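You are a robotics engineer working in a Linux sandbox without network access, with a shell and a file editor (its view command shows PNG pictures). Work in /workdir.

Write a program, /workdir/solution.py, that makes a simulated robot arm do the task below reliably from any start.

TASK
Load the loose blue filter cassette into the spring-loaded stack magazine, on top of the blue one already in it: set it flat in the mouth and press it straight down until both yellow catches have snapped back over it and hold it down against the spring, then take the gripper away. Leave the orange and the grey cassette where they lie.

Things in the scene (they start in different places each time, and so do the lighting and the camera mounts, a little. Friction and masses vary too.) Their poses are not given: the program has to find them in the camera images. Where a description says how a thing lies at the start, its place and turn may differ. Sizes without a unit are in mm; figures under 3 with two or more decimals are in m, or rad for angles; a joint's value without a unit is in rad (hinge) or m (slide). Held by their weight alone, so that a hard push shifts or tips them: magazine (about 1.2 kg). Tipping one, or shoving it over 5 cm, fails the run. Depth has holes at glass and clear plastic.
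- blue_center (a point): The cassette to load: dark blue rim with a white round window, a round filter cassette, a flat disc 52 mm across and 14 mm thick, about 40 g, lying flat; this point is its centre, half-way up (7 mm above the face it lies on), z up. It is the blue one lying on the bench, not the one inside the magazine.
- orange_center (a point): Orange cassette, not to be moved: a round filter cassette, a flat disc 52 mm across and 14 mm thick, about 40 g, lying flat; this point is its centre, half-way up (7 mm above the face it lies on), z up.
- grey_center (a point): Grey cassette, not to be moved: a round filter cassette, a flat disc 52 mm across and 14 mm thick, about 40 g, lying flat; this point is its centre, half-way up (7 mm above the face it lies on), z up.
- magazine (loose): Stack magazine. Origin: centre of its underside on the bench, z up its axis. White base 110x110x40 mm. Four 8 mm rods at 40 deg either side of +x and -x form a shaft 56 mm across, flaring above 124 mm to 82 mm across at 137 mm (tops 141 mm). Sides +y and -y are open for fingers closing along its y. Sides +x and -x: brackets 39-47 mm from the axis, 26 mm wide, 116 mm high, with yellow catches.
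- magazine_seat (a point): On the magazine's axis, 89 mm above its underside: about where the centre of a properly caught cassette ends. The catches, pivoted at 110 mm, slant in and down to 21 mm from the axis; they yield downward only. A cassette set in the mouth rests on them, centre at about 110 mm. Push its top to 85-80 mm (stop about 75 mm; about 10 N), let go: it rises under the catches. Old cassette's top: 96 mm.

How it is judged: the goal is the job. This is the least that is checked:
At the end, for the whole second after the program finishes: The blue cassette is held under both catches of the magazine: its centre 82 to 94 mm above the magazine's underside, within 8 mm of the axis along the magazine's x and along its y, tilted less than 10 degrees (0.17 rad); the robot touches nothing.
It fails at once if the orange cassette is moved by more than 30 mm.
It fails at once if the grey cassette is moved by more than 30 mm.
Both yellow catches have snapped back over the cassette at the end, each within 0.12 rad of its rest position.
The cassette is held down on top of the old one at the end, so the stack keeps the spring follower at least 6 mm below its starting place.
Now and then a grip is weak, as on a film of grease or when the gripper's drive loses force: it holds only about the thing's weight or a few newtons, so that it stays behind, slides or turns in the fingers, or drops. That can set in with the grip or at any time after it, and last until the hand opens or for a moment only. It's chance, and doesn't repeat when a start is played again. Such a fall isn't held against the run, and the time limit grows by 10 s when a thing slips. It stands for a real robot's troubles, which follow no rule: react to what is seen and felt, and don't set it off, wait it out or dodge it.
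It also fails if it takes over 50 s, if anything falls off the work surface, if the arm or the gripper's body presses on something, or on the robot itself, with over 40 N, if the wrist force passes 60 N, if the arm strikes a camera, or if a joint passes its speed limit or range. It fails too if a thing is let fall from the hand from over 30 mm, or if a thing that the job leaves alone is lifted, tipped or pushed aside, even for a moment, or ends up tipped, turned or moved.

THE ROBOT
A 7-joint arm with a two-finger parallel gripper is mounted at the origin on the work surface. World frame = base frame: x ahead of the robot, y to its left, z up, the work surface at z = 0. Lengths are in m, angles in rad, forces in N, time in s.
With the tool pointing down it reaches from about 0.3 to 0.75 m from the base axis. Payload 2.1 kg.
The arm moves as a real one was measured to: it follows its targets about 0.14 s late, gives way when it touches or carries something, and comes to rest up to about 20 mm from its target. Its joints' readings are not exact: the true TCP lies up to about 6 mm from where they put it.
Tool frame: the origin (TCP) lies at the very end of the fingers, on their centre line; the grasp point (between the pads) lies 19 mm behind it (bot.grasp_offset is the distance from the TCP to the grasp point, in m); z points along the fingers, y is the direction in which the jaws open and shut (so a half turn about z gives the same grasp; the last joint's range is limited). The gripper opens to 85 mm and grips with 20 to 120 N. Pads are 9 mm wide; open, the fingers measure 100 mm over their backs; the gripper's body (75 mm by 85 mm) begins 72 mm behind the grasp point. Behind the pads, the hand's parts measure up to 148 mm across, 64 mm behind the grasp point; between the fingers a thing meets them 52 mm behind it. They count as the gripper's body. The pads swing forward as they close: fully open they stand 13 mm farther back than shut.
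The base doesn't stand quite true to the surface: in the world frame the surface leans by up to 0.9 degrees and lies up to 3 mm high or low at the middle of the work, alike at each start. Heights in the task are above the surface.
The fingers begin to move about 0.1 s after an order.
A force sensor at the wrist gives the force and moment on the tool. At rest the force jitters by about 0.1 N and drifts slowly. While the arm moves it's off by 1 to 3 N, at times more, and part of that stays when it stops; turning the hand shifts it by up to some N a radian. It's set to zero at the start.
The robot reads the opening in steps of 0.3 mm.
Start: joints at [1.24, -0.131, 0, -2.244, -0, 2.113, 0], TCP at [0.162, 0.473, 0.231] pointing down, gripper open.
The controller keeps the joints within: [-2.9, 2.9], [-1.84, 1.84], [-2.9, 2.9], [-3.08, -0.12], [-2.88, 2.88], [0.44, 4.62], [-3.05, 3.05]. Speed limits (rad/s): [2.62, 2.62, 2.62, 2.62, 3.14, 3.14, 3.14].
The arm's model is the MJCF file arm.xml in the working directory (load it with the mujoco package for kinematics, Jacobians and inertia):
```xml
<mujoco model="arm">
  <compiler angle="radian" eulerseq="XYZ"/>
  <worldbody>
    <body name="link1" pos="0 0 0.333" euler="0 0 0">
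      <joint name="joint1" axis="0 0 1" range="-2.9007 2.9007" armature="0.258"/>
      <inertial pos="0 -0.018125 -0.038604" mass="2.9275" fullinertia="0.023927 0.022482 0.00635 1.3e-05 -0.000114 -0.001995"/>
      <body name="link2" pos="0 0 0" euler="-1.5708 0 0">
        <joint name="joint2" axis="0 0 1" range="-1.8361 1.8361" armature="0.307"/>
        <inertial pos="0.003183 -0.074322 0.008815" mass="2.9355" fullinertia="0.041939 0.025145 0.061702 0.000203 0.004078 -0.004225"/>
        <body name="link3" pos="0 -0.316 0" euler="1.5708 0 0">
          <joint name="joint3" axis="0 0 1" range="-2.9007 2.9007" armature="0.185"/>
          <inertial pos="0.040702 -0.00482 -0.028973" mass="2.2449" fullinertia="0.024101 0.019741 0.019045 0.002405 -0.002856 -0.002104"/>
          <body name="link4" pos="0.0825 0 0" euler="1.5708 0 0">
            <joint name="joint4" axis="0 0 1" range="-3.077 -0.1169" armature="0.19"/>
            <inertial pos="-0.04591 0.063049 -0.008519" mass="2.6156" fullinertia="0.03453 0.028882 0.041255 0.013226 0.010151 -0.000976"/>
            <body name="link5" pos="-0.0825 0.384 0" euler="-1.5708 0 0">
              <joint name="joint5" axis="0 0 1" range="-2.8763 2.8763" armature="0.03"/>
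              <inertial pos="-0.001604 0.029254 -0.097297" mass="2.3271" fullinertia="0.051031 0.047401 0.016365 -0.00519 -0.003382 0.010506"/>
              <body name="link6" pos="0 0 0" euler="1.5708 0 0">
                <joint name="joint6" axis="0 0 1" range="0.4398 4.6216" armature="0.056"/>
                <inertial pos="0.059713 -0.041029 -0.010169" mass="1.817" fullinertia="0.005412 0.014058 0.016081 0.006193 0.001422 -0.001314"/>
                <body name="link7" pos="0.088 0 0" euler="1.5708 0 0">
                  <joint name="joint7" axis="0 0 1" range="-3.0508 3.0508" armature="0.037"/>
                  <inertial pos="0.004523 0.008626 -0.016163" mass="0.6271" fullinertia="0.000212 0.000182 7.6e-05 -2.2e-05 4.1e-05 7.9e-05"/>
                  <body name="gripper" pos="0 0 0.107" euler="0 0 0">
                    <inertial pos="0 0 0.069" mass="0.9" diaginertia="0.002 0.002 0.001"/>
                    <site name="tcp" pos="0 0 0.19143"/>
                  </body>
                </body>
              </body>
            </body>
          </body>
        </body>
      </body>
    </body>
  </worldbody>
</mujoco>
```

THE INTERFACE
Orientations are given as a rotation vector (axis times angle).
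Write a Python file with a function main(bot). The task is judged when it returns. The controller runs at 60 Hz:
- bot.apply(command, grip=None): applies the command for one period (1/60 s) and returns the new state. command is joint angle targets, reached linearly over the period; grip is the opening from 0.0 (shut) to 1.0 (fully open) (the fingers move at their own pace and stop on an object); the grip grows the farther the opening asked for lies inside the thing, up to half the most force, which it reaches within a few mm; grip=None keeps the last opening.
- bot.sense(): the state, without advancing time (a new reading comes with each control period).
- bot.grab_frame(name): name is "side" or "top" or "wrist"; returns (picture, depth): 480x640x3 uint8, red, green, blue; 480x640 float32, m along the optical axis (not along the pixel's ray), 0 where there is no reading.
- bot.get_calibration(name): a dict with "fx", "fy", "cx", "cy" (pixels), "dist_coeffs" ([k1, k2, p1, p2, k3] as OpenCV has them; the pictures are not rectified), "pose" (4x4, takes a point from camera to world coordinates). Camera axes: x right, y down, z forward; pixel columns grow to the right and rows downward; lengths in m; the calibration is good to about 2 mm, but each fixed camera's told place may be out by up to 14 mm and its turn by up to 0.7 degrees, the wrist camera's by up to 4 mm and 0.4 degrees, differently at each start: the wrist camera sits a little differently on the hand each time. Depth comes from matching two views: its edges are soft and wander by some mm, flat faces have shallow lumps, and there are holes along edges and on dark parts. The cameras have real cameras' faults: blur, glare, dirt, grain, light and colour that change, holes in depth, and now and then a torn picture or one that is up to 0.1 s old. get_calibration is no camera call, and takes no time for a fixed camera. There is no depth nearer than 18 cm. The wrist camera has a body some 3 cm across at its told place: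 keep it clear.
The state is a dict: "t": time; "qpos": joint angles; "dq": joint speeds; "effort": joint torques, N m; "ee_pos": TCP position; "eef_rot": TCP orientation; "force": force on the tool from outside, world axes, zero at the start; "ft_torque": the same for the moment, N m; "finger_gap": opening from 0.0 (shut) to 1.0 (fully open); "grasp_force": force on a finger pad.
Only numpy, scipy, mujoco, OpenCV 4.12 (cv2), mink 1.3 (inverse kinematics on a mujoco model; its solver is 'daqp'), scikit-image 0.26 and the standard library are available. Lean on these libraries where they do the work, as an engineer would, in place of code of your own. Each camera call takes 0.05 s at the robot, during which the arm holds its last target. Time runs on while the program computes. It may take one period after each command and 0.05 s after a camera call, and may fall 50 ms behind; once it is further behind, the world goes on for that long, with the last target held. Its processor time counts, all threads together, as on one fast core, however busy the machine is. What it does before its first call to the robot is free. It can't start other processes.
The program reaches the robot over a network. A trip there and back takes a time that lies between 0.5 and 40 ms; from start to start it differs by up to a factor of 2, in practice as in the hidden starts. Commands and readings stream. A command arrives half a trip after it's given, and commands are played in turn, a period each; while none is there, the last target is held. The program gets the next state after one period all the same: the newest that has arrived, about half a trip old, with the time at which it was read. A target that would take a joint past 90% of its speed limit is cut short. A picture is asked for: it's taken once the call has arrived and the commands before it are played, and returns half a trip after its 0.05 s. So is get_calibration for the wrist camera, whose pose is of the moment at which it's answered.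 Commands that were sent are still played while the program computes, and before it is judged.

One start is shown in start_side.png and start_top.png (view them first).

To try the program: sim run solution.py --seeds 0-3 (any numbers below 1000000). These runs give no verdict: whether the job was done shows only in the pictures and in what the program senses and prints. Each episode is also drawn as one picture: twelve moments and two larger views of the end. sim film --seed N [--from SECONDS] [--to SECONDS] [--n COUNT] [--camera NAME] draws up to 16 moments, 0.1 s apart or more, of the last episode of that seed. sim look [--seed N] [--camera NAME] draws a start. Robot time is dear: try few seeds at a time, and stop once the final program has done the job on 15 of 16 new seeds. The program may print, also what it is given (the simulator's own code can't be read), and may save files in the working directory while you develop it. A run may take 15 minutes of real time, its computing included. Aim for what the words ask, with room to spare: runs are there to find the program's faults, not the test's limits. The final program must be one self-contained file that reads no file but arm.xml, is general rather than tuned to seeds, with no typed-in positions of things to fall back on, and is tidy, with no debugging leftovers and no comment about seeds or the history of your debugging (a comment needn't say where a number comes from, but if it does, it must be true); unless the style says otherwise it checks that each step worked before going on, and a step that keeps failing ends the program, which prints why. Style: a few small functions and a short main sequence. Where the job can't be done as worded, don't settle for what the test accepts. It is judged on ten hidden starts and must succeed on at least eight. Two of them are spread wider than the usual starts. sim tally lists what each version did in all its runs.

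View /workdir/start_side.png

View /workdir/start_top.png

```bash
cd /workdir; ls -la; sim --help; sim run --help; sim look --help; sim film --help; nproc
```

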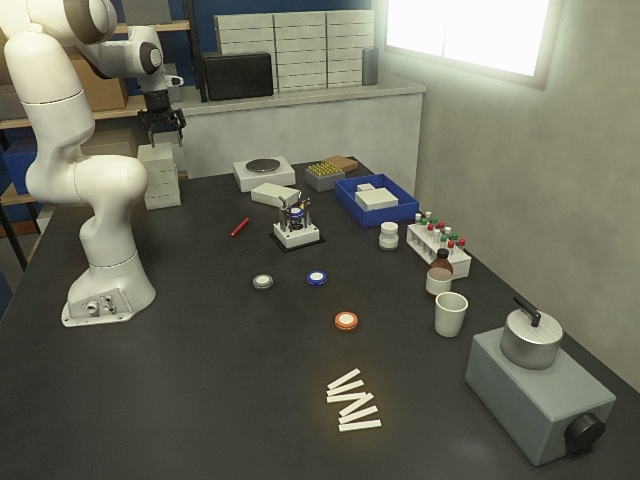

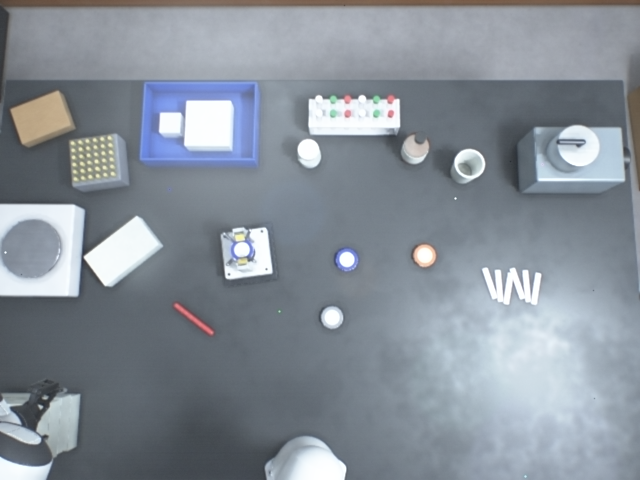

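```text
total 704
drwxr-xr-x  3 agent agent   4096 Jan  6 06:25 .
drwxr-xr-x 23 root  root    4096 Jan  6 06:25 ..
-rw-r--r--  1 agent agent   2515 Jan  1  1970 arm.xml
drwxr-xr-x  2 agent agent   4096 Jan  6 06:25 pics
-rw-r--r--  1 agent agent 408291 Jan  1  1970 start_side.png
-rw-r--r--  1 agent agent 294681 Jan  1  1970 start_top.png
usage: sim [-h] {run,look,film,tally} ...

positional arguments:
  {run,look,film,tally}

options:
  -h, --help            show this help message and exit
usage: sim run [-h] [--seeds SEEDS] [--film] program

positional arguments:
  program

options:
  -h, --help     show this help message and exit
  --seeds SEEDS
  --film
usage: sim look [-h] [--seed SEED] [--camera CAMERA]

options:
  -h, --help       show this help message and exit
  --seed SEED
  --camera CAMERA
usage: sim film [-h] [--seed SEED] [--from START] [--to STOP] [--n N]
                [--camera CAMERA]

options:
  -h, --help       show this help message and exit
  --seed SEED
  --from START
  --to STOP
  --n N
  --camera CAMERA
4
```

```bash
cd /workdir; for s in 1 2 3 4 5 6; do sim look --seed $s --camera top; done; sim look --seed 1 --camera wrist; ls pics
mkdir -p dev; cat > dev/cap0.py <<'E'
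import numpy as np, pickle,time
def main(bot):
    d={}
    for n in ['top','side','wrist']:
        d[n]=(bot.grab_frame(n),bot.get_calibration(n)); print(n,d[n][1])
    print(bot.sense(),bot.grasp_offset,dir(bot))
    pickle.dump(d,open('dev/c0_%d.pkl'%(time.time()*10%1e6),'wb'))
E
sim run dev/cap0.py --seeds 0; ls dev
```

```text
picture: /workdir/pics/look_1.png
picture: /workdir/pics/look_2.png
picture: /workdir/pics/look_3.png
picture: /workdir/pics/look_4.png
picture: /workdir/pics/look_5.png
picture: /workdir/pics/look_6.png
picture: /workdir/pics/look_7.png
look_1.png
look_2.png
look_3.png
look_4.png
look_5.png
look_6.png
look_7.png
seed 0: ran (1.47 s)
  peaks (forces smoothed over 0.04 s; joint_speed as a share of its limit): {'wrist_N': 0.04, 'joint_speed': 0.0}
  printed:
    top {'fx': 535.51, 'fy': 535.51, 'cx': 319.5, 'cy': 239.5, 'dist_coeffs': array([0., 0., 0., 0., 0.]), 'pose': array([[-0.01296584, -0.98470291,  0.17375863,  0.32361431],
           [-0.99988978,  0.01402512,  0.00486975, -0.06259242],
           [-0.00723225, -0.17367634, -0.98477623,  1.28342252],
           [ 0.        ,  0.        ,  0.        ,  1.        ]])}
    side {'fx': 432.1133333333333, 'fy': 431.56666666666666, 'cx': 324.15333333333336, 'cy': 239.78666666666666, 'dist_coeffs': array([-0.0562 ,  0.06441,  0.0006 ,  0.00081, -0.02084]), 'pose': array([[ 0.95364368, -0.13816198,  0.2673481 ,  0.22675439],
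           [-0.30083027, -0.46144453,  0.83460775, -1.00661668],
           [ 0.00805526, -0.8763448 , -0.48161696,  0.62495654],
           [ 0.        ,  0.        ,  0.        ,  1.        ]])}
    wrist {'fx': 344.15, 'fy': 344.16, 'cx': 319.5, 'cy': 239.5, 'dist_coeffs': array([-0.18486,  0.02   ,  0.     ,  0.     ,  0.     ]), 'pose': array([[-9.45674493e-01,  3.10606961e-01,  9.60368108e-02,
             1.15473602e-01],
           [ 3.25114868e-01,  9.03724922e-01,  2.78534717e-01,
             3.98752915e-01],
           [-2.76037265e-04,  2.94626173e-01, -9.55612548e-01,
             4.02220497e-01],
           [ 0.00000000e+00,  0.00000000e+00,  0.00000000e+00,
             1.00000000e+00]])}
    {'t': 0.175, 'qpos': array([ 1.24000014e+00, -1.31406317e-01, -1.17237740e-05, -2.24472367e+00,
            3.28374629e-07,  2.11248235e+00, -2.18707302e-06]), 'dq': array([-3.57159266e-04,  4.06512817e-04,  6.47582604e-05,  3.69847370e-04,
           -1.16924269e-03,  1.37631360e-04, -9.02750692e-04]), 'effort': array([  0.16887038, -26.70432443,   0.04395534,  23.24102563,
             0.68244871,   2.43184111,  -0.09305831]), 'ee_pos': array([0.16227031, 0.47250278, 0.230982  ]), 'eef_rot': array([ 2.55648941e+00,  1.82508255e+00, -1.06899507e-03]), 'force': array([0.04530176, 0.09930996, 0.04018239]), 'ft_torque': array([-0.001092  ,  0.00861266, -0.00244163]), 'grasp_force': 0.0, 'finger_gap': 1.001030444964871} 0.0187 ['PlanningError', '__class__', '__delattr__', '__dict__', '__dir__', '__doc__', '__eq__', '__format__', '__ge__', '__getattribute__', '__getstate__', '__gt__', '__hash__', '__init__', '__init_subclass__', '__le__', '__lt__', '__module__', '__ne__', '__new__', '__reduce__', '__reduce_ex__', '__repr__', '__setattr__', '__sizeof__', '__str__', '__subclasshook__', '__weakref__', 'apply', 'get_calibration', 'grab_frame', 'grasp_offset', 'sense']
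1 run
c0_168397.pkl
cap0.py
```

```bash
cd /workdir; python -c "
import cv2,numpy as np
im=[cv2.imread('pics/look_%d.png'%i) for i in range(1,7)]
cv2.imwrite('dev/m.png',np.vstack([np.hstack(im[:3]),np.hstack(im[3:])]))"
```

View /workdir/dev/m.png

View /workdir/pics/look_7.png

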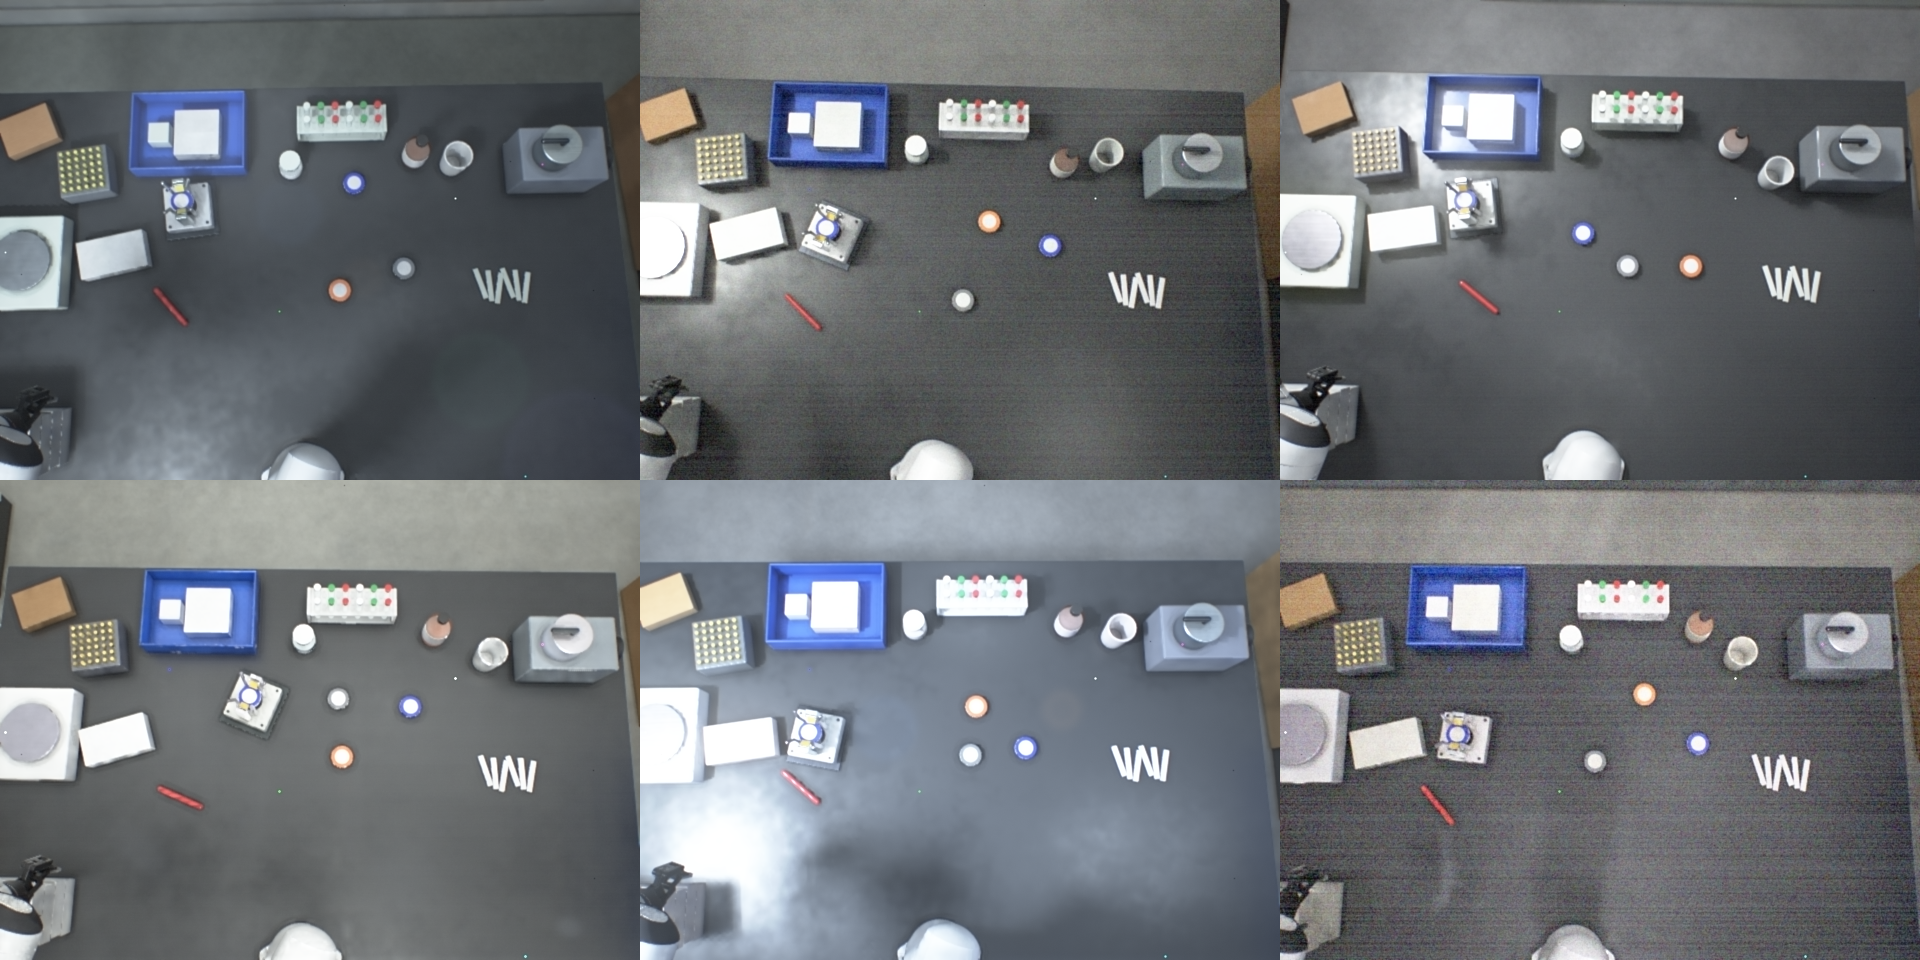

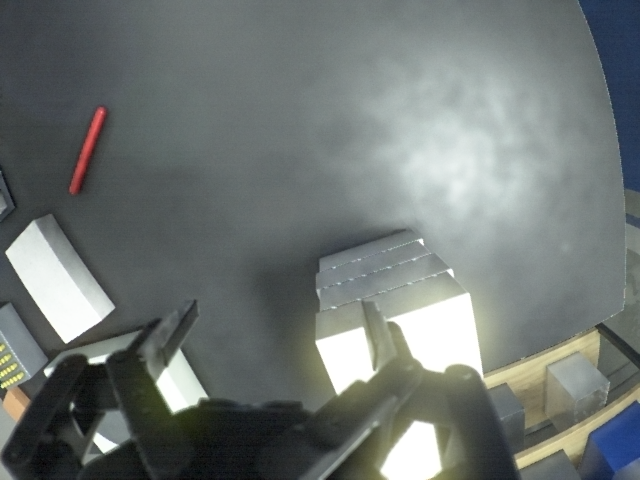

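```bash
cd /workdir; cat > dev/v0.py <<'E'
import pickle,glob,numpy as np,cv2
d=pickle.load(open(glob.glob('dev/c0_*')[0],'rb'))
out=[]
for n in ['top','side','wrist']:
    (im,dep),c=d[n]
    K=np.array([[c['fx'],0,c['cx']],[0,c['fy'],c['cy']],[0,0,1]])
    uv=np.mgrid[:480,:640][::-1].reshape(2,-1).T.astype(np.float32)
    r=cv2.undistortPoints(uv[:,None],K,c['dist_coeffs']).reshape(480,640,2)
    P=np.dstack([r,np.ones((480,640))])*dep[...,None]@c['pose'][:3,:3].T+c['pose'][:3,3]
    z=cv2.applyColorMap(np.clip((P[...,2]+.03)/.2*255,0,255).astype(np.uint8),cv2.COLORMAP_TURBO); z[dep==0]=0
    out.append(np.vstack([im[...,::-1],z]))
    if n=='top':
        for u,v in [(242,249),(346,259),(400,330),(200,350),(300,200)]: print(P[v,u])
    if n=='wrist': print(P[...,2][dep>0].max())
cv2.imwrite('dev/m.png',np.hstack(out))
E
python dev/v0.py
```

View /workdir/dev/m.png

```text
[0.52731776 0.13036746 0.01250282]
[ 0.5000401  -0.11927537  0.00906267]
[ 0.33044724 -0.24372612 -0.00191195]
[ 0.29014454  0.22861982 -0.00179542]
[ 0.64917959 -0.00951698  0.00193697]
0.18459558517495578
```

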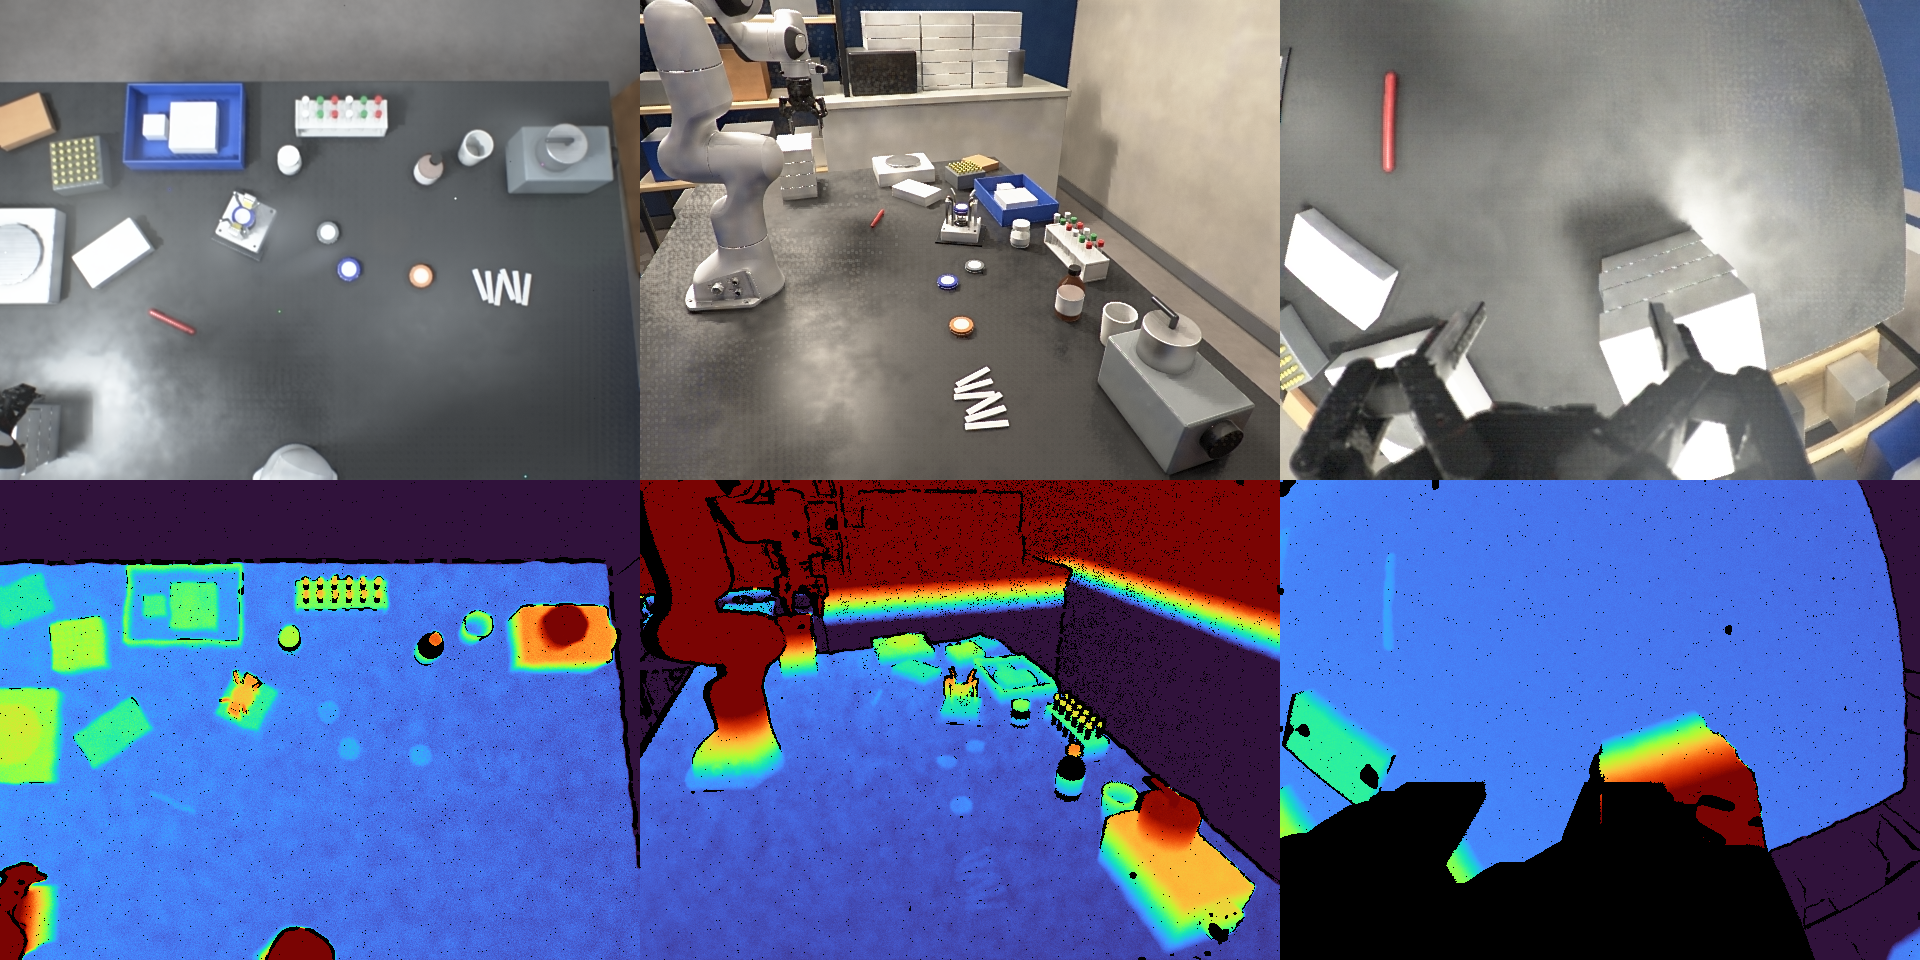

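```bash
cd /workdir; sed -i 's/(242,249),(346,259)/(243,216),(348,268)/' dev/v0.py; python dev/v0.py
cat > dev/cap1.py <<'E'
import numpy as np, pickle,time,mujoco,mink
from scipy.spatial.transform import Rotation as Rot
m=mujoco.MjModel.from_xml_path('arm.xml')
def down(y): return Rot.from_euler('z',y).as_matrix()@np.diag([1,-1,-1.])
def main(bot):
    log=[];fr=[]
    s=bot.sense(); cfg=mink.Configuration(m,s['qpos'])
    task=mink.FrameTask('tcp','site',1.,.3); post=mink.PostureTask(m,[1e-3,1e-3,3e-2,1e-3,1e-3,1e-3,1e-3]); post.set_target(s['qpos'])
    st=dict(p=s['ee_pos'].copy(),y=1.24,b=np.zeros(7)); hist=[cfg.q]*10
    def step(p,y,g=None,ki=0):
        task.set_target(mink.SE3.from_rotation_and_translation(mink.SO3.from_matrix(down(y)),p))
        cfg.integrate_inplace(mink.solve_ik(cfg,[task,post],1/60,'daqp',1e-6),1/60)
        hist.append(cfg.q)
        s=bot.apply(cfg.q+st['b'],g)
        st['b']+=ki/60*(hist[-10]-s['qpos'])
        log.append(dict(s,ref=p.copy(),qref=cfg.q,b=st['b'].copy()))
    def move(p,y,T,ki=0):
        p=np.array(p);n=int(T*60)
        for i in range(1,n+1):
            u=i/n;u=u**3*(10-15*u+6*u*u); step(st['p']+u*(p-st['p']),st['y']+u*(y-st['y']),None,ki)
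        st['p']=p;st['y']=y
    def hold(T,g=None,ki=0):
        for i in range(int(T*60)): step(st['p'],st['y'],g,ki)
    def snap(): fr.append((bot.grab_frame('wrist'),bot.get_calibration('wrist'),bot.sense()))
    snap()
    move(st['p']+[0,0,.04],1.24,.5)
    move([.595,.115,.26],-.4,2.2);hold(.8);hold(1.5,ki=3);snap()
    move([.595,.115,.17],-.4,1,3);hold(1,ki=3);snap()
    hold(1,0.25,3);snap();hold(1,0,3);snap();hold(.1,1,3)
    move([.595,.115,.17],.4,1.2,3);hold(1,ki=3);snap()
    move([.48,-.125,.17],0,1.5,3);hold(1,ki=3);snap()
    move([.48,-.125,.06],0,1,3);hold(1.5,ki=3);snap()
    move([.48,-.125,.06],-1.2,1.5,3);hold(1.5,ki=3);snap()
    pickle.dump((log,fr),open('dev/c1.pkl','wb'))
E
sim run dev/cap1.py --seeds 0
cat > dev/v1.py <<'E'
import pickle,numpy as np,cv2
from scipy.spatial.transform import Rotation as Rot
np.set_printoptions(precision=2,suppress=True,linewidth=170)
log,fr=pickle.load(open('dev/c1.pkl','rb'))
for l in log[::12]: print('%.2f'%l['t'],l['ref'].round(3),(l['ee_pos']-l['ref'])*1e3,(l['qpos']-l['qref'])*1e3,l['force'],round(l['finger_gap'],2))
for f,c,s in fr:
    R=Rot.from_rotvec(s['eef_rot']).as_matrix();print(R.T@(c['pose'][:3,3]-s['ee_pos'])*1e3,Rot.from_matrix(R.T@c['pose'][:3,:3]).as_rotvec(degrees=True))
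im=[f[0][0][...,::-1] for f in fr]
cv2.imwrite('dev/m.png',np.vstack([np.hstack(im[i:i+3]) for i in (0,3,6)]))
E
python dev/v1.py; python -c "import matplotlib"
```

View /workdir/dev/m.png

```text
[0.58882158 0.11568017 0.10039075]
[ 0.477383   -0.12325026  0.01618245]
[ 0.33044724 -0.24372612 -0.00191195]
[ 0.29014454  0.22861982 -0.00179542]
[ 0.64917959 -0.00951698  0.00193697]
0.18459558517495578
seed 0: ran (21.21 s)
  peaks (forces smoothed over 0.04 s; joint_speed as a share of its limit): {'wrist_N': 1.23, 'joint_speed': 0.46}
seed 0 drawn, picture: /workdir/pics/film_2_0.png
1 run
0.08 [0.16 0.47 0.23] [ 0.    0.   -0.01] [ 0.01  0.68 -0.    0.91  0.01 -1.06  0.01] [-0.11 -0.21  0.12] 1.0
0.28 [0.16 0.47 0.25] [  0.01   0.04 -15.02] [  0.01  15.11  -0.   -23.36   0.01  37.73   0.01] [ 0.05 -0.41 -0.19] 1.0
0.48 [0.16 0.47 0.27] [  0.39   1.13 -28.05] [  0.01  29.97  -0.   -40.43   0.01  66.25   0.01] [ 0.21 -0.09 -0.81] 1.0
0.68 [0.16 0.47 0.27] [ 0.45  3.53 -9.04] [ 1.45 15.03 -0.   -8.02  0.01 25.55 -0.8 ] [-0.67  0.28  0.94] 1.0
0.88 [0.17 0.46 0.27] [-8.2  10.32 -5.1 ] [ 22.56  21.46  -0.09   8.81   0.02  16.41 -13.74] [-0.9   0.2  -0.29] 1.0
1.08 [0.2  0.44 0.27] [-20.84  25.61  -5.08] [ 60.04  51.67  -0.9   41.7    0.04   8.78 -37.16] [-1.07  1.43  0.29] 1.0
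1.28 [0.25 0.4  0.27] [-31.56  40.    -5.55] [101.31  69.25  -3.97  58.57   0.08   4.49 -55.62] [-1.53  1.    0.16] 1.0
1.48 [0.31 0.35 0.27] [-39.43  46.9   -4.37] [134.51  48.44  -8.41  39.74   0.14   0.23 -71.35] [0.3  1.02 0.59] 1.0
1.68 [0.39 0.29 0.27] [-45.14  45.52  -2.49] [144.71  -4.64 -11.78  -9.31   0.17  -4.03 -87.99] [ 0.56  0.24 -0.51] 1.0
1.88 [0.46 0.23 0.26] [-53.55  34.43  -0.13] [ 126.46  -85.27  -13.19  -91.05    0.13    2.46 -104.98] [ 1.47 -1.34 -0.42] 1.0
2.08 [0.52 0.18 0.26] [-53.59  25.33   2.73] [  94.4  -127.84  -13.13 -141.05    0.03   18.41 -109.76] [ 0.8  -1.67  0.24] 1.0
2.28 [0.56 0.14 0.26] [-40.26  17.06   0.71] [  61.3  -112.64  -13.04 -140.18   -0.1    39.17  -96.07] [ 2.25 -0.84  0.55] 1.0
2.48 [0.59 0.12 0.26] [-21.63   6.72  -4.45] [  32.03  -67.55  -12.99 -102.54   -0.17   47.67  -69.41] [ 1.37 -2.27 -0.42] 1.0
2.68 [0.59 0.12 0.26] [-6.86 -1.84 -6.9 ] [ 12.33 -24.53 -12.98 -52.59  -0.2   36.44 -41.18] [ 1.5  -2.03 -0.58] 1.0
2.88 [0.59 0.12 0.26] [-1.15 -3.31 -6.05] [  7.98  -7.7  -12.81 -27.69  -0.2   27.03 -25.27] [ 1.18 -1.74 -0.03] 1.0
3.08 [0.59 0.12 0.26] [-0.87 -3.02 -4.88] [  7.98  -7.55 -12.44 -24.47  -0.2   24.09 -21.61] [ 1.2  -1.52 -0.12] 1.0
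3.28 [0.59 0.12 0.26] [-0.9  -3.03 -4.86] [  7.98  -7.54 -12.43 -24.37  -0.2   23.85 -21.13] [ 0.98 -1.53 -0.09] 1.0
3.48 [0.59 0.12 0.26] [-0.91 -3.03 -4.86] [  7.98  -7.55 -12.44 -24.37  -0.2   23.82 -21.06] [ 1.13 -1.54 -0.05] 1.0
3.68 [0.59 0.12 0.26] [-1.   -3.   -4.81] [  7.98  -7.54 -12.36 -24.17  -0.2   23.29 -20.28] [ 1.17 -1.47 -0.15] 1.0
3.88 [0.59 0.12 0.26] [-1.67 -1.55 -2.66] [  7.99  -7.55  -9.83 -17.88  -0.2   14.03 -11.09] [ 1.17 -1.74 -0.2 ] 1.0
4.08 [0.59 0.12 0.26] [-1.64  0.46  0.62] [ 7.53 -7.19 -6.14 -8.61 -0.2   3.89 -2.25] [ 0.91 -1.6   0.06] 1.0
4.28 [0.59 0.12 0.26] [-0.78  0.52  1.2 ] [ 3.74 -3.92 -2.56 -2.46 -0.2  -0.12  0.61] [ 1.08 -1.51 -0.22] 1.0
4.48 [0.59 0.12 0.26] [ 0.18 -0.3  -0.15] [ 0.14  0.82 -0.59  0.78 -0.2  -0.35  0.64] [ 0.98 -1.45 -0.26] 1.0
4.68 [0.59 0.12 0.26] [ 0.53 -0.27 -0.74] [-0.72  2.82  0.19  2.1  -0.2  -0.35  0.64] [ 0.74 -1.78  0.18] 1.0
4.88 [0.59 0.12 0.26] [ 0.67  0.12 -0.47] [-0.72  2.82  0.77  2.68 -0.2  -0.35  0.63] [ 0.89 -1.57 -0.06] 1.0
5.15 [0.59 0.12 0.26] [ 0.71  0.17 -0.4 ] [-0.72  2.82  0.85  2.83 -0.2  -0.38  0.64] [ 0.81 -1.55 -0.15] 1.0
5.35 [0.59 0.12 0.25] [0.7  0.17 6.  ] [ -0.72  -1.03   0.85  14.26  -0.21 -15.73   0.64] [ 1.02 -1.37  0.38] 1.0
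5.55 [0.59 0.12 0.23] [-0.1   0.01 24.87] [ -0.73 -10.75   0.86  52.35  -0.24 -71.61   0.66] [ 0.94 -1.47  1.69] 1.0
5.75 [0.59 0.12 0.2 ] [ 1.51  0.32 29.89] [ -0.75 -15.63   0.88  60.04  -0.29 -84.51   0.7 ] [ 1.29 -2.05  0.89] 1.0
5.95 [0.59 0.12 0.17] [ 1.    0.22 12.38] [ -0.77  -3.57   0.9   30.98  -0.35 -44.06   0.73] [ 1.97 -1.63 -0.25] 1.0
6.15 [0.59 0.12 0.17] [-0.47 -0.07 -4.49] [-0.77 11.09  0.9   5.75 -0.36 -4.12  0.74] [ 1.06 -1.55 -0.94] 1.0
6.35 [0.59 0.12 0.17] [ 0.82  0.19 -4.7 ] [-0.77 10.71  0.9   3.24 -0.35  3.86  0.74] [ 1.07 -1.42  0.18] 1.0
6.55 [0.59 0.12 0.17] [ 1.51  0.32 -2.76] [-0.77  7.6   0.9   3.23 -0.35  4.49  0.74] [ 0.79 -1.82 -0.1 ] 1.0
6.75 [0.59 0.12 0.17] [ 2.21  0.45 -0.12] [-0.77  3.27  0.9   3.24 -0.36  4.49  0.74] [ 1.11 -1.39  0.19] 1.0
6.95 [0.59 0.12 0.17] [2.46 0.5  0.83] [-0.77  1.7   0.9   3.23 -0.36  4.48  0.74] [ 0.82 -1.33  0.12] 1.0
7.22 [0.59 0.12 0.17] [2.46 0.5  0.83] [-0.77  1.7   0.9   3.24 -0.35  4.49  0.74] [ 0.8  -1.45 -0.15] 1.0
7.42 [0.59 0.12 0.17] [2.31 0.47 0.68] [-0.77  1.7   0.9   2.9  -0.35  4.49  0.74] [ 0.76 -1.36 -0.4 ] 0.83
7.62 [0.59 0.12 0.17] [ 1.56  0.33 -0.09] [-0.77  1.7   0.9   1.19 -0.35  4.49  0.74] [ 1.07 -1.36 -0.12] 0.48
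7.82 [0.59 0.12 0.17] [ 1.05  0.23 -0.61] [-0.78  1.7   0.9   0.04 -0.35  4.49  0.74] [ 1.19 -1.16 -0.11] 0.25
8.02 [0.59 0.12 0.17] [ 0.85  0.19 -0.7 ] [-0.77  1.69  0.9  -0.08 -0.36  3.97  0.74] [ 1.16 -1.55  0.06] 0.25
8.29 [0.59 0.12 0.17] [ 0.24  0.07 -0.4 ] [-0.77  0.82  0.9  -0.08 -0.35  1.42  0.74] [ 1.16 -1.37 -0.09] 0.25
8.49 [0.59 0.12 0.17] [ 0.07  0.04 -0.04] [-0.77  0.08  0.9  -0.08 -0.35  0.43  0.74] [ 1.24 -1.53 -0.04] 0.08
8.69 [0.59 0.12 0.17] [-0.01  0.03  0.04] [-0.77 -0.11  0.9  -0.08 -0.35  0.06  0.74] [ 1.03 -1.44  0.12] 0.0
8.89 [0.59 0.12 0.17] [-0.03  0.02  0.03] [-0.77 -0.11  0.9  -0.08 -0.36 -0.03  0.74] [ 1.02 -1.49  0.15] 0.0
9.09 [0.59 0.12 0.17] [-0.03  0.02  0.03] [-0.77 -0.11  0.9  -0.08 -0.35 -0.03  0.74] [ 0.96 -1.36  0.12] 0.0
9.36 [0.59 0.12 0.17] [-0.04  0.02  0.03] [-0.78 -0.11  0.9  -0.08 -0.36 -0.03  0.74] [ 1.01 -1.38 -0.05] 0.0
9.56 [0.59 0.12 0.17] [-0.04  0.02  0.03] [-0.77 -0.11  0.9  -0.08 -0.35 -0.04  7.06] [ 1.23 -1.29  0.14] 0.17
9.76 [0.59 0.12 0.17] [-0.04  0.02  0.03] [-0.75 -0.11  0.88 -0.08 -0.35 -0.04 82.67] [ 1.17 -1.67  0.09] 0.52
9.96 [0.59 0.12 0.17] [-0.04  0.02  0.03] [ -0.71  -0.11   0.84  -0.08  -0.33  -0.04 164.45] [ 0.64 -1.49 -0.16] 0.88
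10.16 [0.59 0.12 0.17] [-0.03  0.02  0.04] [ -0.66  -0.13   0.78  -0.08  -0.31  -0.04 194.11] [ 0.88 -0.43 -0.54] 1.0
10.36 [0.59 0.12 0.17] [-0.03  0.02  0.04] [ -0.63  -0.13   0.74  -0.08  -0.3   -0.03 149.8 ] [ 1.03 -1.37 -0.08] 1.0
10.56 [0.59 0.12 0.17] [-0.03  0.02  0.04] [-0.62 -0.13  0.73 -0.08 -0.29 -0.04 59.48] [ 0.99 -0.58  0.13] 1.0
10.76 [0.59 0.12 0.17] [-0.03  0.02  0.04] [-0.62 -0.13  0.73 -0.08 -0.29 -0.03  2.52] [ 0.64 -0.83  0.28] 1.0
10.96 [0.59 0.12 0.17] [-0.03  0.02  0.04] [-0.62 -0.13  0.73 -0.08 -0.29 -0.04 -9.08] [ 0.88 -0.49 -0.03] 1.0
11.16 [0.59 0.12 0.17] [-0.03  0.02  0.04] [-0.62 -0.13  0.73 -0.08 -0.29 -0.04 -9.19] [ 0.67 -0.49  0.16] 1.0
11.36 [0.59 0.12 0.17] [-0.03  0.02  0.04] [-0.62 -0.13  0.73 -0.08 -0.29 -0.04 -9.2 ] [ 0.74 -0.38  0.04] 1.0
11.56 [0.59 0.12 0.17] [-0.03  0.02  0.04] [-0.61 -0.13  0.73 -0.08 -0.29 -0.04 -9.2 ] [ 0.81 -0.58  0.2 ] 1.0
11.82 [0.59 0.11 0.17] [0.45 1.02 0.04] [ 0.86  1.75  0.73  2.6  -0.29 -0.84 -9.39] [ 1.03 -0.42  0.26] 1.0
12.03 [0.59 0.1  0.17] [ 6.33 14.04 -0.41] [ 20.46  26.55   0.77  36.97  -0.27 -12.38 -11.38] [ 1.07 -0.19 -0.25] 1.0
12.22 [0.57 0.06 0.17] [15.43 32.24 -1.6 ] [ 51.09  66.28   0.39  90.48  -0.2  -37.48  -7.47] [1.21 0.57 0.43] 1.0
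12.43 [0.54 0.01 0.17] [23.58 40.77 -1.23] [ 74.07  83.94  -2.48 111.84  -0.09 -44.47  -1.75] [ 0.93  0.86 -0.04] 1.0
12.62 [ 0.51 -0.05  0.17] [22.5  38.34 -0.52] [ 79.84  63.11  -4.37  80.36   0.04 -27.01  13.5 ] [ 0.95 -0.83  0.26] 1.0
12.82 [ 0.49 -0.1   0.17] [11.68 30.08 -0.15] [66.76 20.63 -4.32 25.14  0.12 -7.41 26.94] [ 0.46 -1.65 -0.11] 1.0
13.03 [ 0.48 -0.12  0.17] [ 0.34 17.16  0.14] [ 38.   -11.97  -4.27 -14.25   0.16   4.58  19.32] [ 0.67 -2.68 -0.08] 1.0
13.22 [ 0.48 -0.12  0.17] [-4.49  5.62  0.18] [ 12.84 -19.4   -4.26 -23.22   0.17   7.85   9.96] [ 0.78 -1.89  0.19] 1.0
13.43 [ 0.48 -0.12  0.17] [-4.52  4.52  0.25] [ 10.08 -19.4   -3.66 -23.22   0.17   8.65   8.76] [ 0.94 -1.01  0.13] 1.0
13.62 [ 0.48 -0.12  0.17] [-4.5   4.35  0.3 ] [  7.93 -19.4   -1.78 -23.11   0.17   8.67   6.42] [ 0.73 -1.04 -0.23] 1.0
13.82 [ 0.48 -0.12  0.17] [-3.59  1.86  1.65] [  2.52 -19.4   -0.8  -20.01   0.17   8.67   1.65] [ 0.78 -1.09  0.05] 1.0
14.03 [ 0.48 -0.12  0.17] [-1.66  0.08  2.75] [ -0.46 -16.52  -0.31 -14.24   0.17   8.67  -0.67] [ 0.72 -1.04  0.16] 1.0
14.29 [ 0.48 -0.12  0.17] [ 0.81 -0.21  0.24] [-0.66 -2.96  0.61 -4.6   0.17  8.65 -0.72] [ 1.07 -0.72 -0.01] 1.0
14.49 [ 0.48 -0.12  0.16] [ 1.4  -0.31  6.06] [ -0.65  -7.71   0.72   7.59   0.14 -11.94  -0.7 ] [ 1.16 -0.99  0.33] 1.0
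14.69 [ 0.48 -0.12  0.13] [ 1.1  -0.24 28.12] [ -0.63 -41.35   0.7   34.7    0.03 -80.76  -0.62] [ 1.   -1.03  1.02] 1.0
14.89 [ 0.48 -0.12  0.09] [ 3.37 -0.84 36.6 ] [ -0.62 -61.89   0.69  36.09  -0.17 -99.23  -0.47] [ 0.81 -1.71  0.34] 1.0
15.09 [ 0.48 -0.12  0.07] [ 0.37 -0.08 16.72] [ -0.63 -32.4    0.68  13.96  -0.36 -53.23  -0.34] [ 0.3  -0.3  -0.55] 1.0
15.29 [ 0.48 -0.12  0.06] [-1.18  0.29 -6.29] [-0.68 18.03  0.68  7.83 -0.41 -2.49 -0.31] [ 1.01 -0.66 -1.43] 1.0
15.49 [ 0.48 -0.12  0.06] [ 0.44 -0.17 -7.8 ] [-0.76 22.84  0.68  7.87 -0.4   7.59 -0.31] [ 0.84 -1.11 -0.08] 1.0
15.69 [ 0.48 -0.12  0.06] [ 2.43 -0.69 -4.27] [-0.76 15.8   0.68  7.87 -0.41  7.86 -0.31] [ 1.22 -1.15 -0.37] 1.0
15.89 [ 0.48 -0.12  0.06] [ 4.61 -1.25 -0.17] [-0.75  7.6   0.68  7.87 -0.41  7.86 -0.31] [ 1.14 -0.98  0.03] 1.0
16.09 [ 0.48 -0.12  0.06] [ 5.1  -1.38  1.01] [-0.75  4.95  0.68  7.49 -0.41  7.87 -0.31] [ 1.11 -0.89  0.26] 1.0
16.29 [ 0.48 -0.12  0.06] [ 3.14 -0.87 -0.25] [-0.75  4.8   0.68  3.88 -0.41  7.86 -0.31] [ 1.05 -1.19  0.03] 1.0
16.49 [ 0.48 -0.12  0.06] [ 0.99 -0.31 -0.93] [-0.75  3.19  0.68  0.4  -0.41  5.63 -0.31] [ 1.12 -1.06 -0.06] 1.0
16.69 [ 0.48 -0.12  0.06] [ 0.03 -0.06 -0.25] [-0.75  0.3   0.68 -0.75 -0.4   1.84 -0.31] [ 0.83 -0.71 -0.14] 1.0
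16.96 [ 0.48 -0.12  0.06] [-0.18 -0.01  0.43] [-0.76 -1.57  0.68 -0.89 -0.4  -0.31 -5.32] [ 1.08 -1.   -0.09] 1.0
17.16 [ 0.48 -0.12  0.06] [-0.34 -0.28  0.38] [ -1.39  -1.57   0.7   -1.02  -0.41  -0.33 -73.52] [ 0.92 -0.77  0.26] 1.0
17.36 [ 0.48 -0.12  0.06] [-0.47 -0.74  0.37] [  -2.39   -1.57    0.74   -1.04   -0.43   -0.34 -160.32] [ 0.81 -1.54 -0.2 ] 1.0
17.56 [ 0.48 -0.12  0.06] [-0.5  -0.73  0.36] [  -2.45   -1.57    0.8    -1.04   -0.46   -0.44 -220.36] [ 0.7  -0.84 -1.12] 1.0
17.76 [ 0.48 -0.12  0.06] [-0.56 -0.71  0.34] [  -2.51   -1.57    0.86   -1.05   -0.49   -0.62 -229.03] [ 0.44 -1.83 -0.39] 1.0
17.96 [ 0.48 -0.12  0.06] [-0.59 -0.71  0.33] [  -2.55   -1.57    0.91   -1.05   -0.51   -0.74 -178.72] [ 0.27 -1.3   0.68] 1.0
18.16 [ 0.48 -0.12  0.06] [-0.59 -0.71  0.33] [ -2.57  -1.57   0.93  -1.04  -0.51  -0.75 -90.07] [ 0.31 -2.47 -0.36] 1.0
18.36 [ 0.48 -0.12  0.06] [-0.59 -0.71  0.33] [ -2.58  -1.57   0.93  -1.04  -0.52  -0.74 -13.74] [ 0.43 -2.47  0.34] 1.0
18.56 [ 0.48 -0.12  0.06] [-0.59 -0.71  0.33] [-2.58 -1.57  0.93 -1.04 -0.52 -0.74  8.25] [ 0.17 -2.49  0.28] 1.0
18.76 [ 0.48 -0.12  0.06] [-0.59 -0.7   0.33] [-2.58 -1.57  0.94 -1.05 -0.52 -0.74  9.46] [ 0.37 -2.38  0.15] 1.0
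18.96 [ 0.48 -0.12  0.06] [-0.52 -0.44  0.33] [-2.57 -1.57  1.44 -1.05 -0.52 -0.75  9.46] [ 0.48 -2.56  0.17] 1.0
19.16 [ 0.48 -0.12  0.06] [-0.41  0.01  0.33] [-2.58 -1.57  2.32 -1.05 -0.52 -0.75  9.46] [ 0.42 -2.5   0.14] 1.0
19.36 [ 0.48 -0.12  0.06] [-0.36  0.16  0.33] [-2.58 -1.57  2.63 -1.04 -0.52 -0.74  9.46] [ 0.24 -2.45 -0.2 ] 1.0
19.56 [ 0.48 -0.12  0.06] [-0.35  0.21  0.33] [-2.49 -1.57  2.63 -1.05 -0.51 -0.75  9.46] [ 0.62 -2.5   0.16] 1.0
19.76 [ 0.48 -0.12  0.06] [-0.26  0.55  0.33] [-1.77 -1.57  2.63 -1.04 -0.52 -0.75  9.46] [ 0.51 -2.37 -0.09] 1.0
[ -85.09  -20.31 -171.17] [-13.5   13.47 -89.25]
[ -85.09  -20.31 -171.17] [-13.5   13.47 -89.25]
[ -85.09  -20.31 -171.17] [-13.5   13.47 -89.25]
[ -85.09  -20.31 -171.15] [-13.5   13.47 -89.25]
[ -85.09  -20.31 -171.17] [-13.5   13.47 -89.25]
[ -85.09  -20.31 -171.17] [-13.5   13.47 -89.25]
[ -85.09  -20.31 -171.17] [-13.5   13.47 -89.25]
[ -85.09  -20.3  -171.17] [-13.5   13.47 -89.25]
[ -85.09  -20.31 -171.17] [-13.5   13.47 -89.24]
Traceback (most recent call last):
  File "<string>", line 1, in <module>
    import matplotlib
ModuleNotFoundError: No module named 'matplotlib'
```

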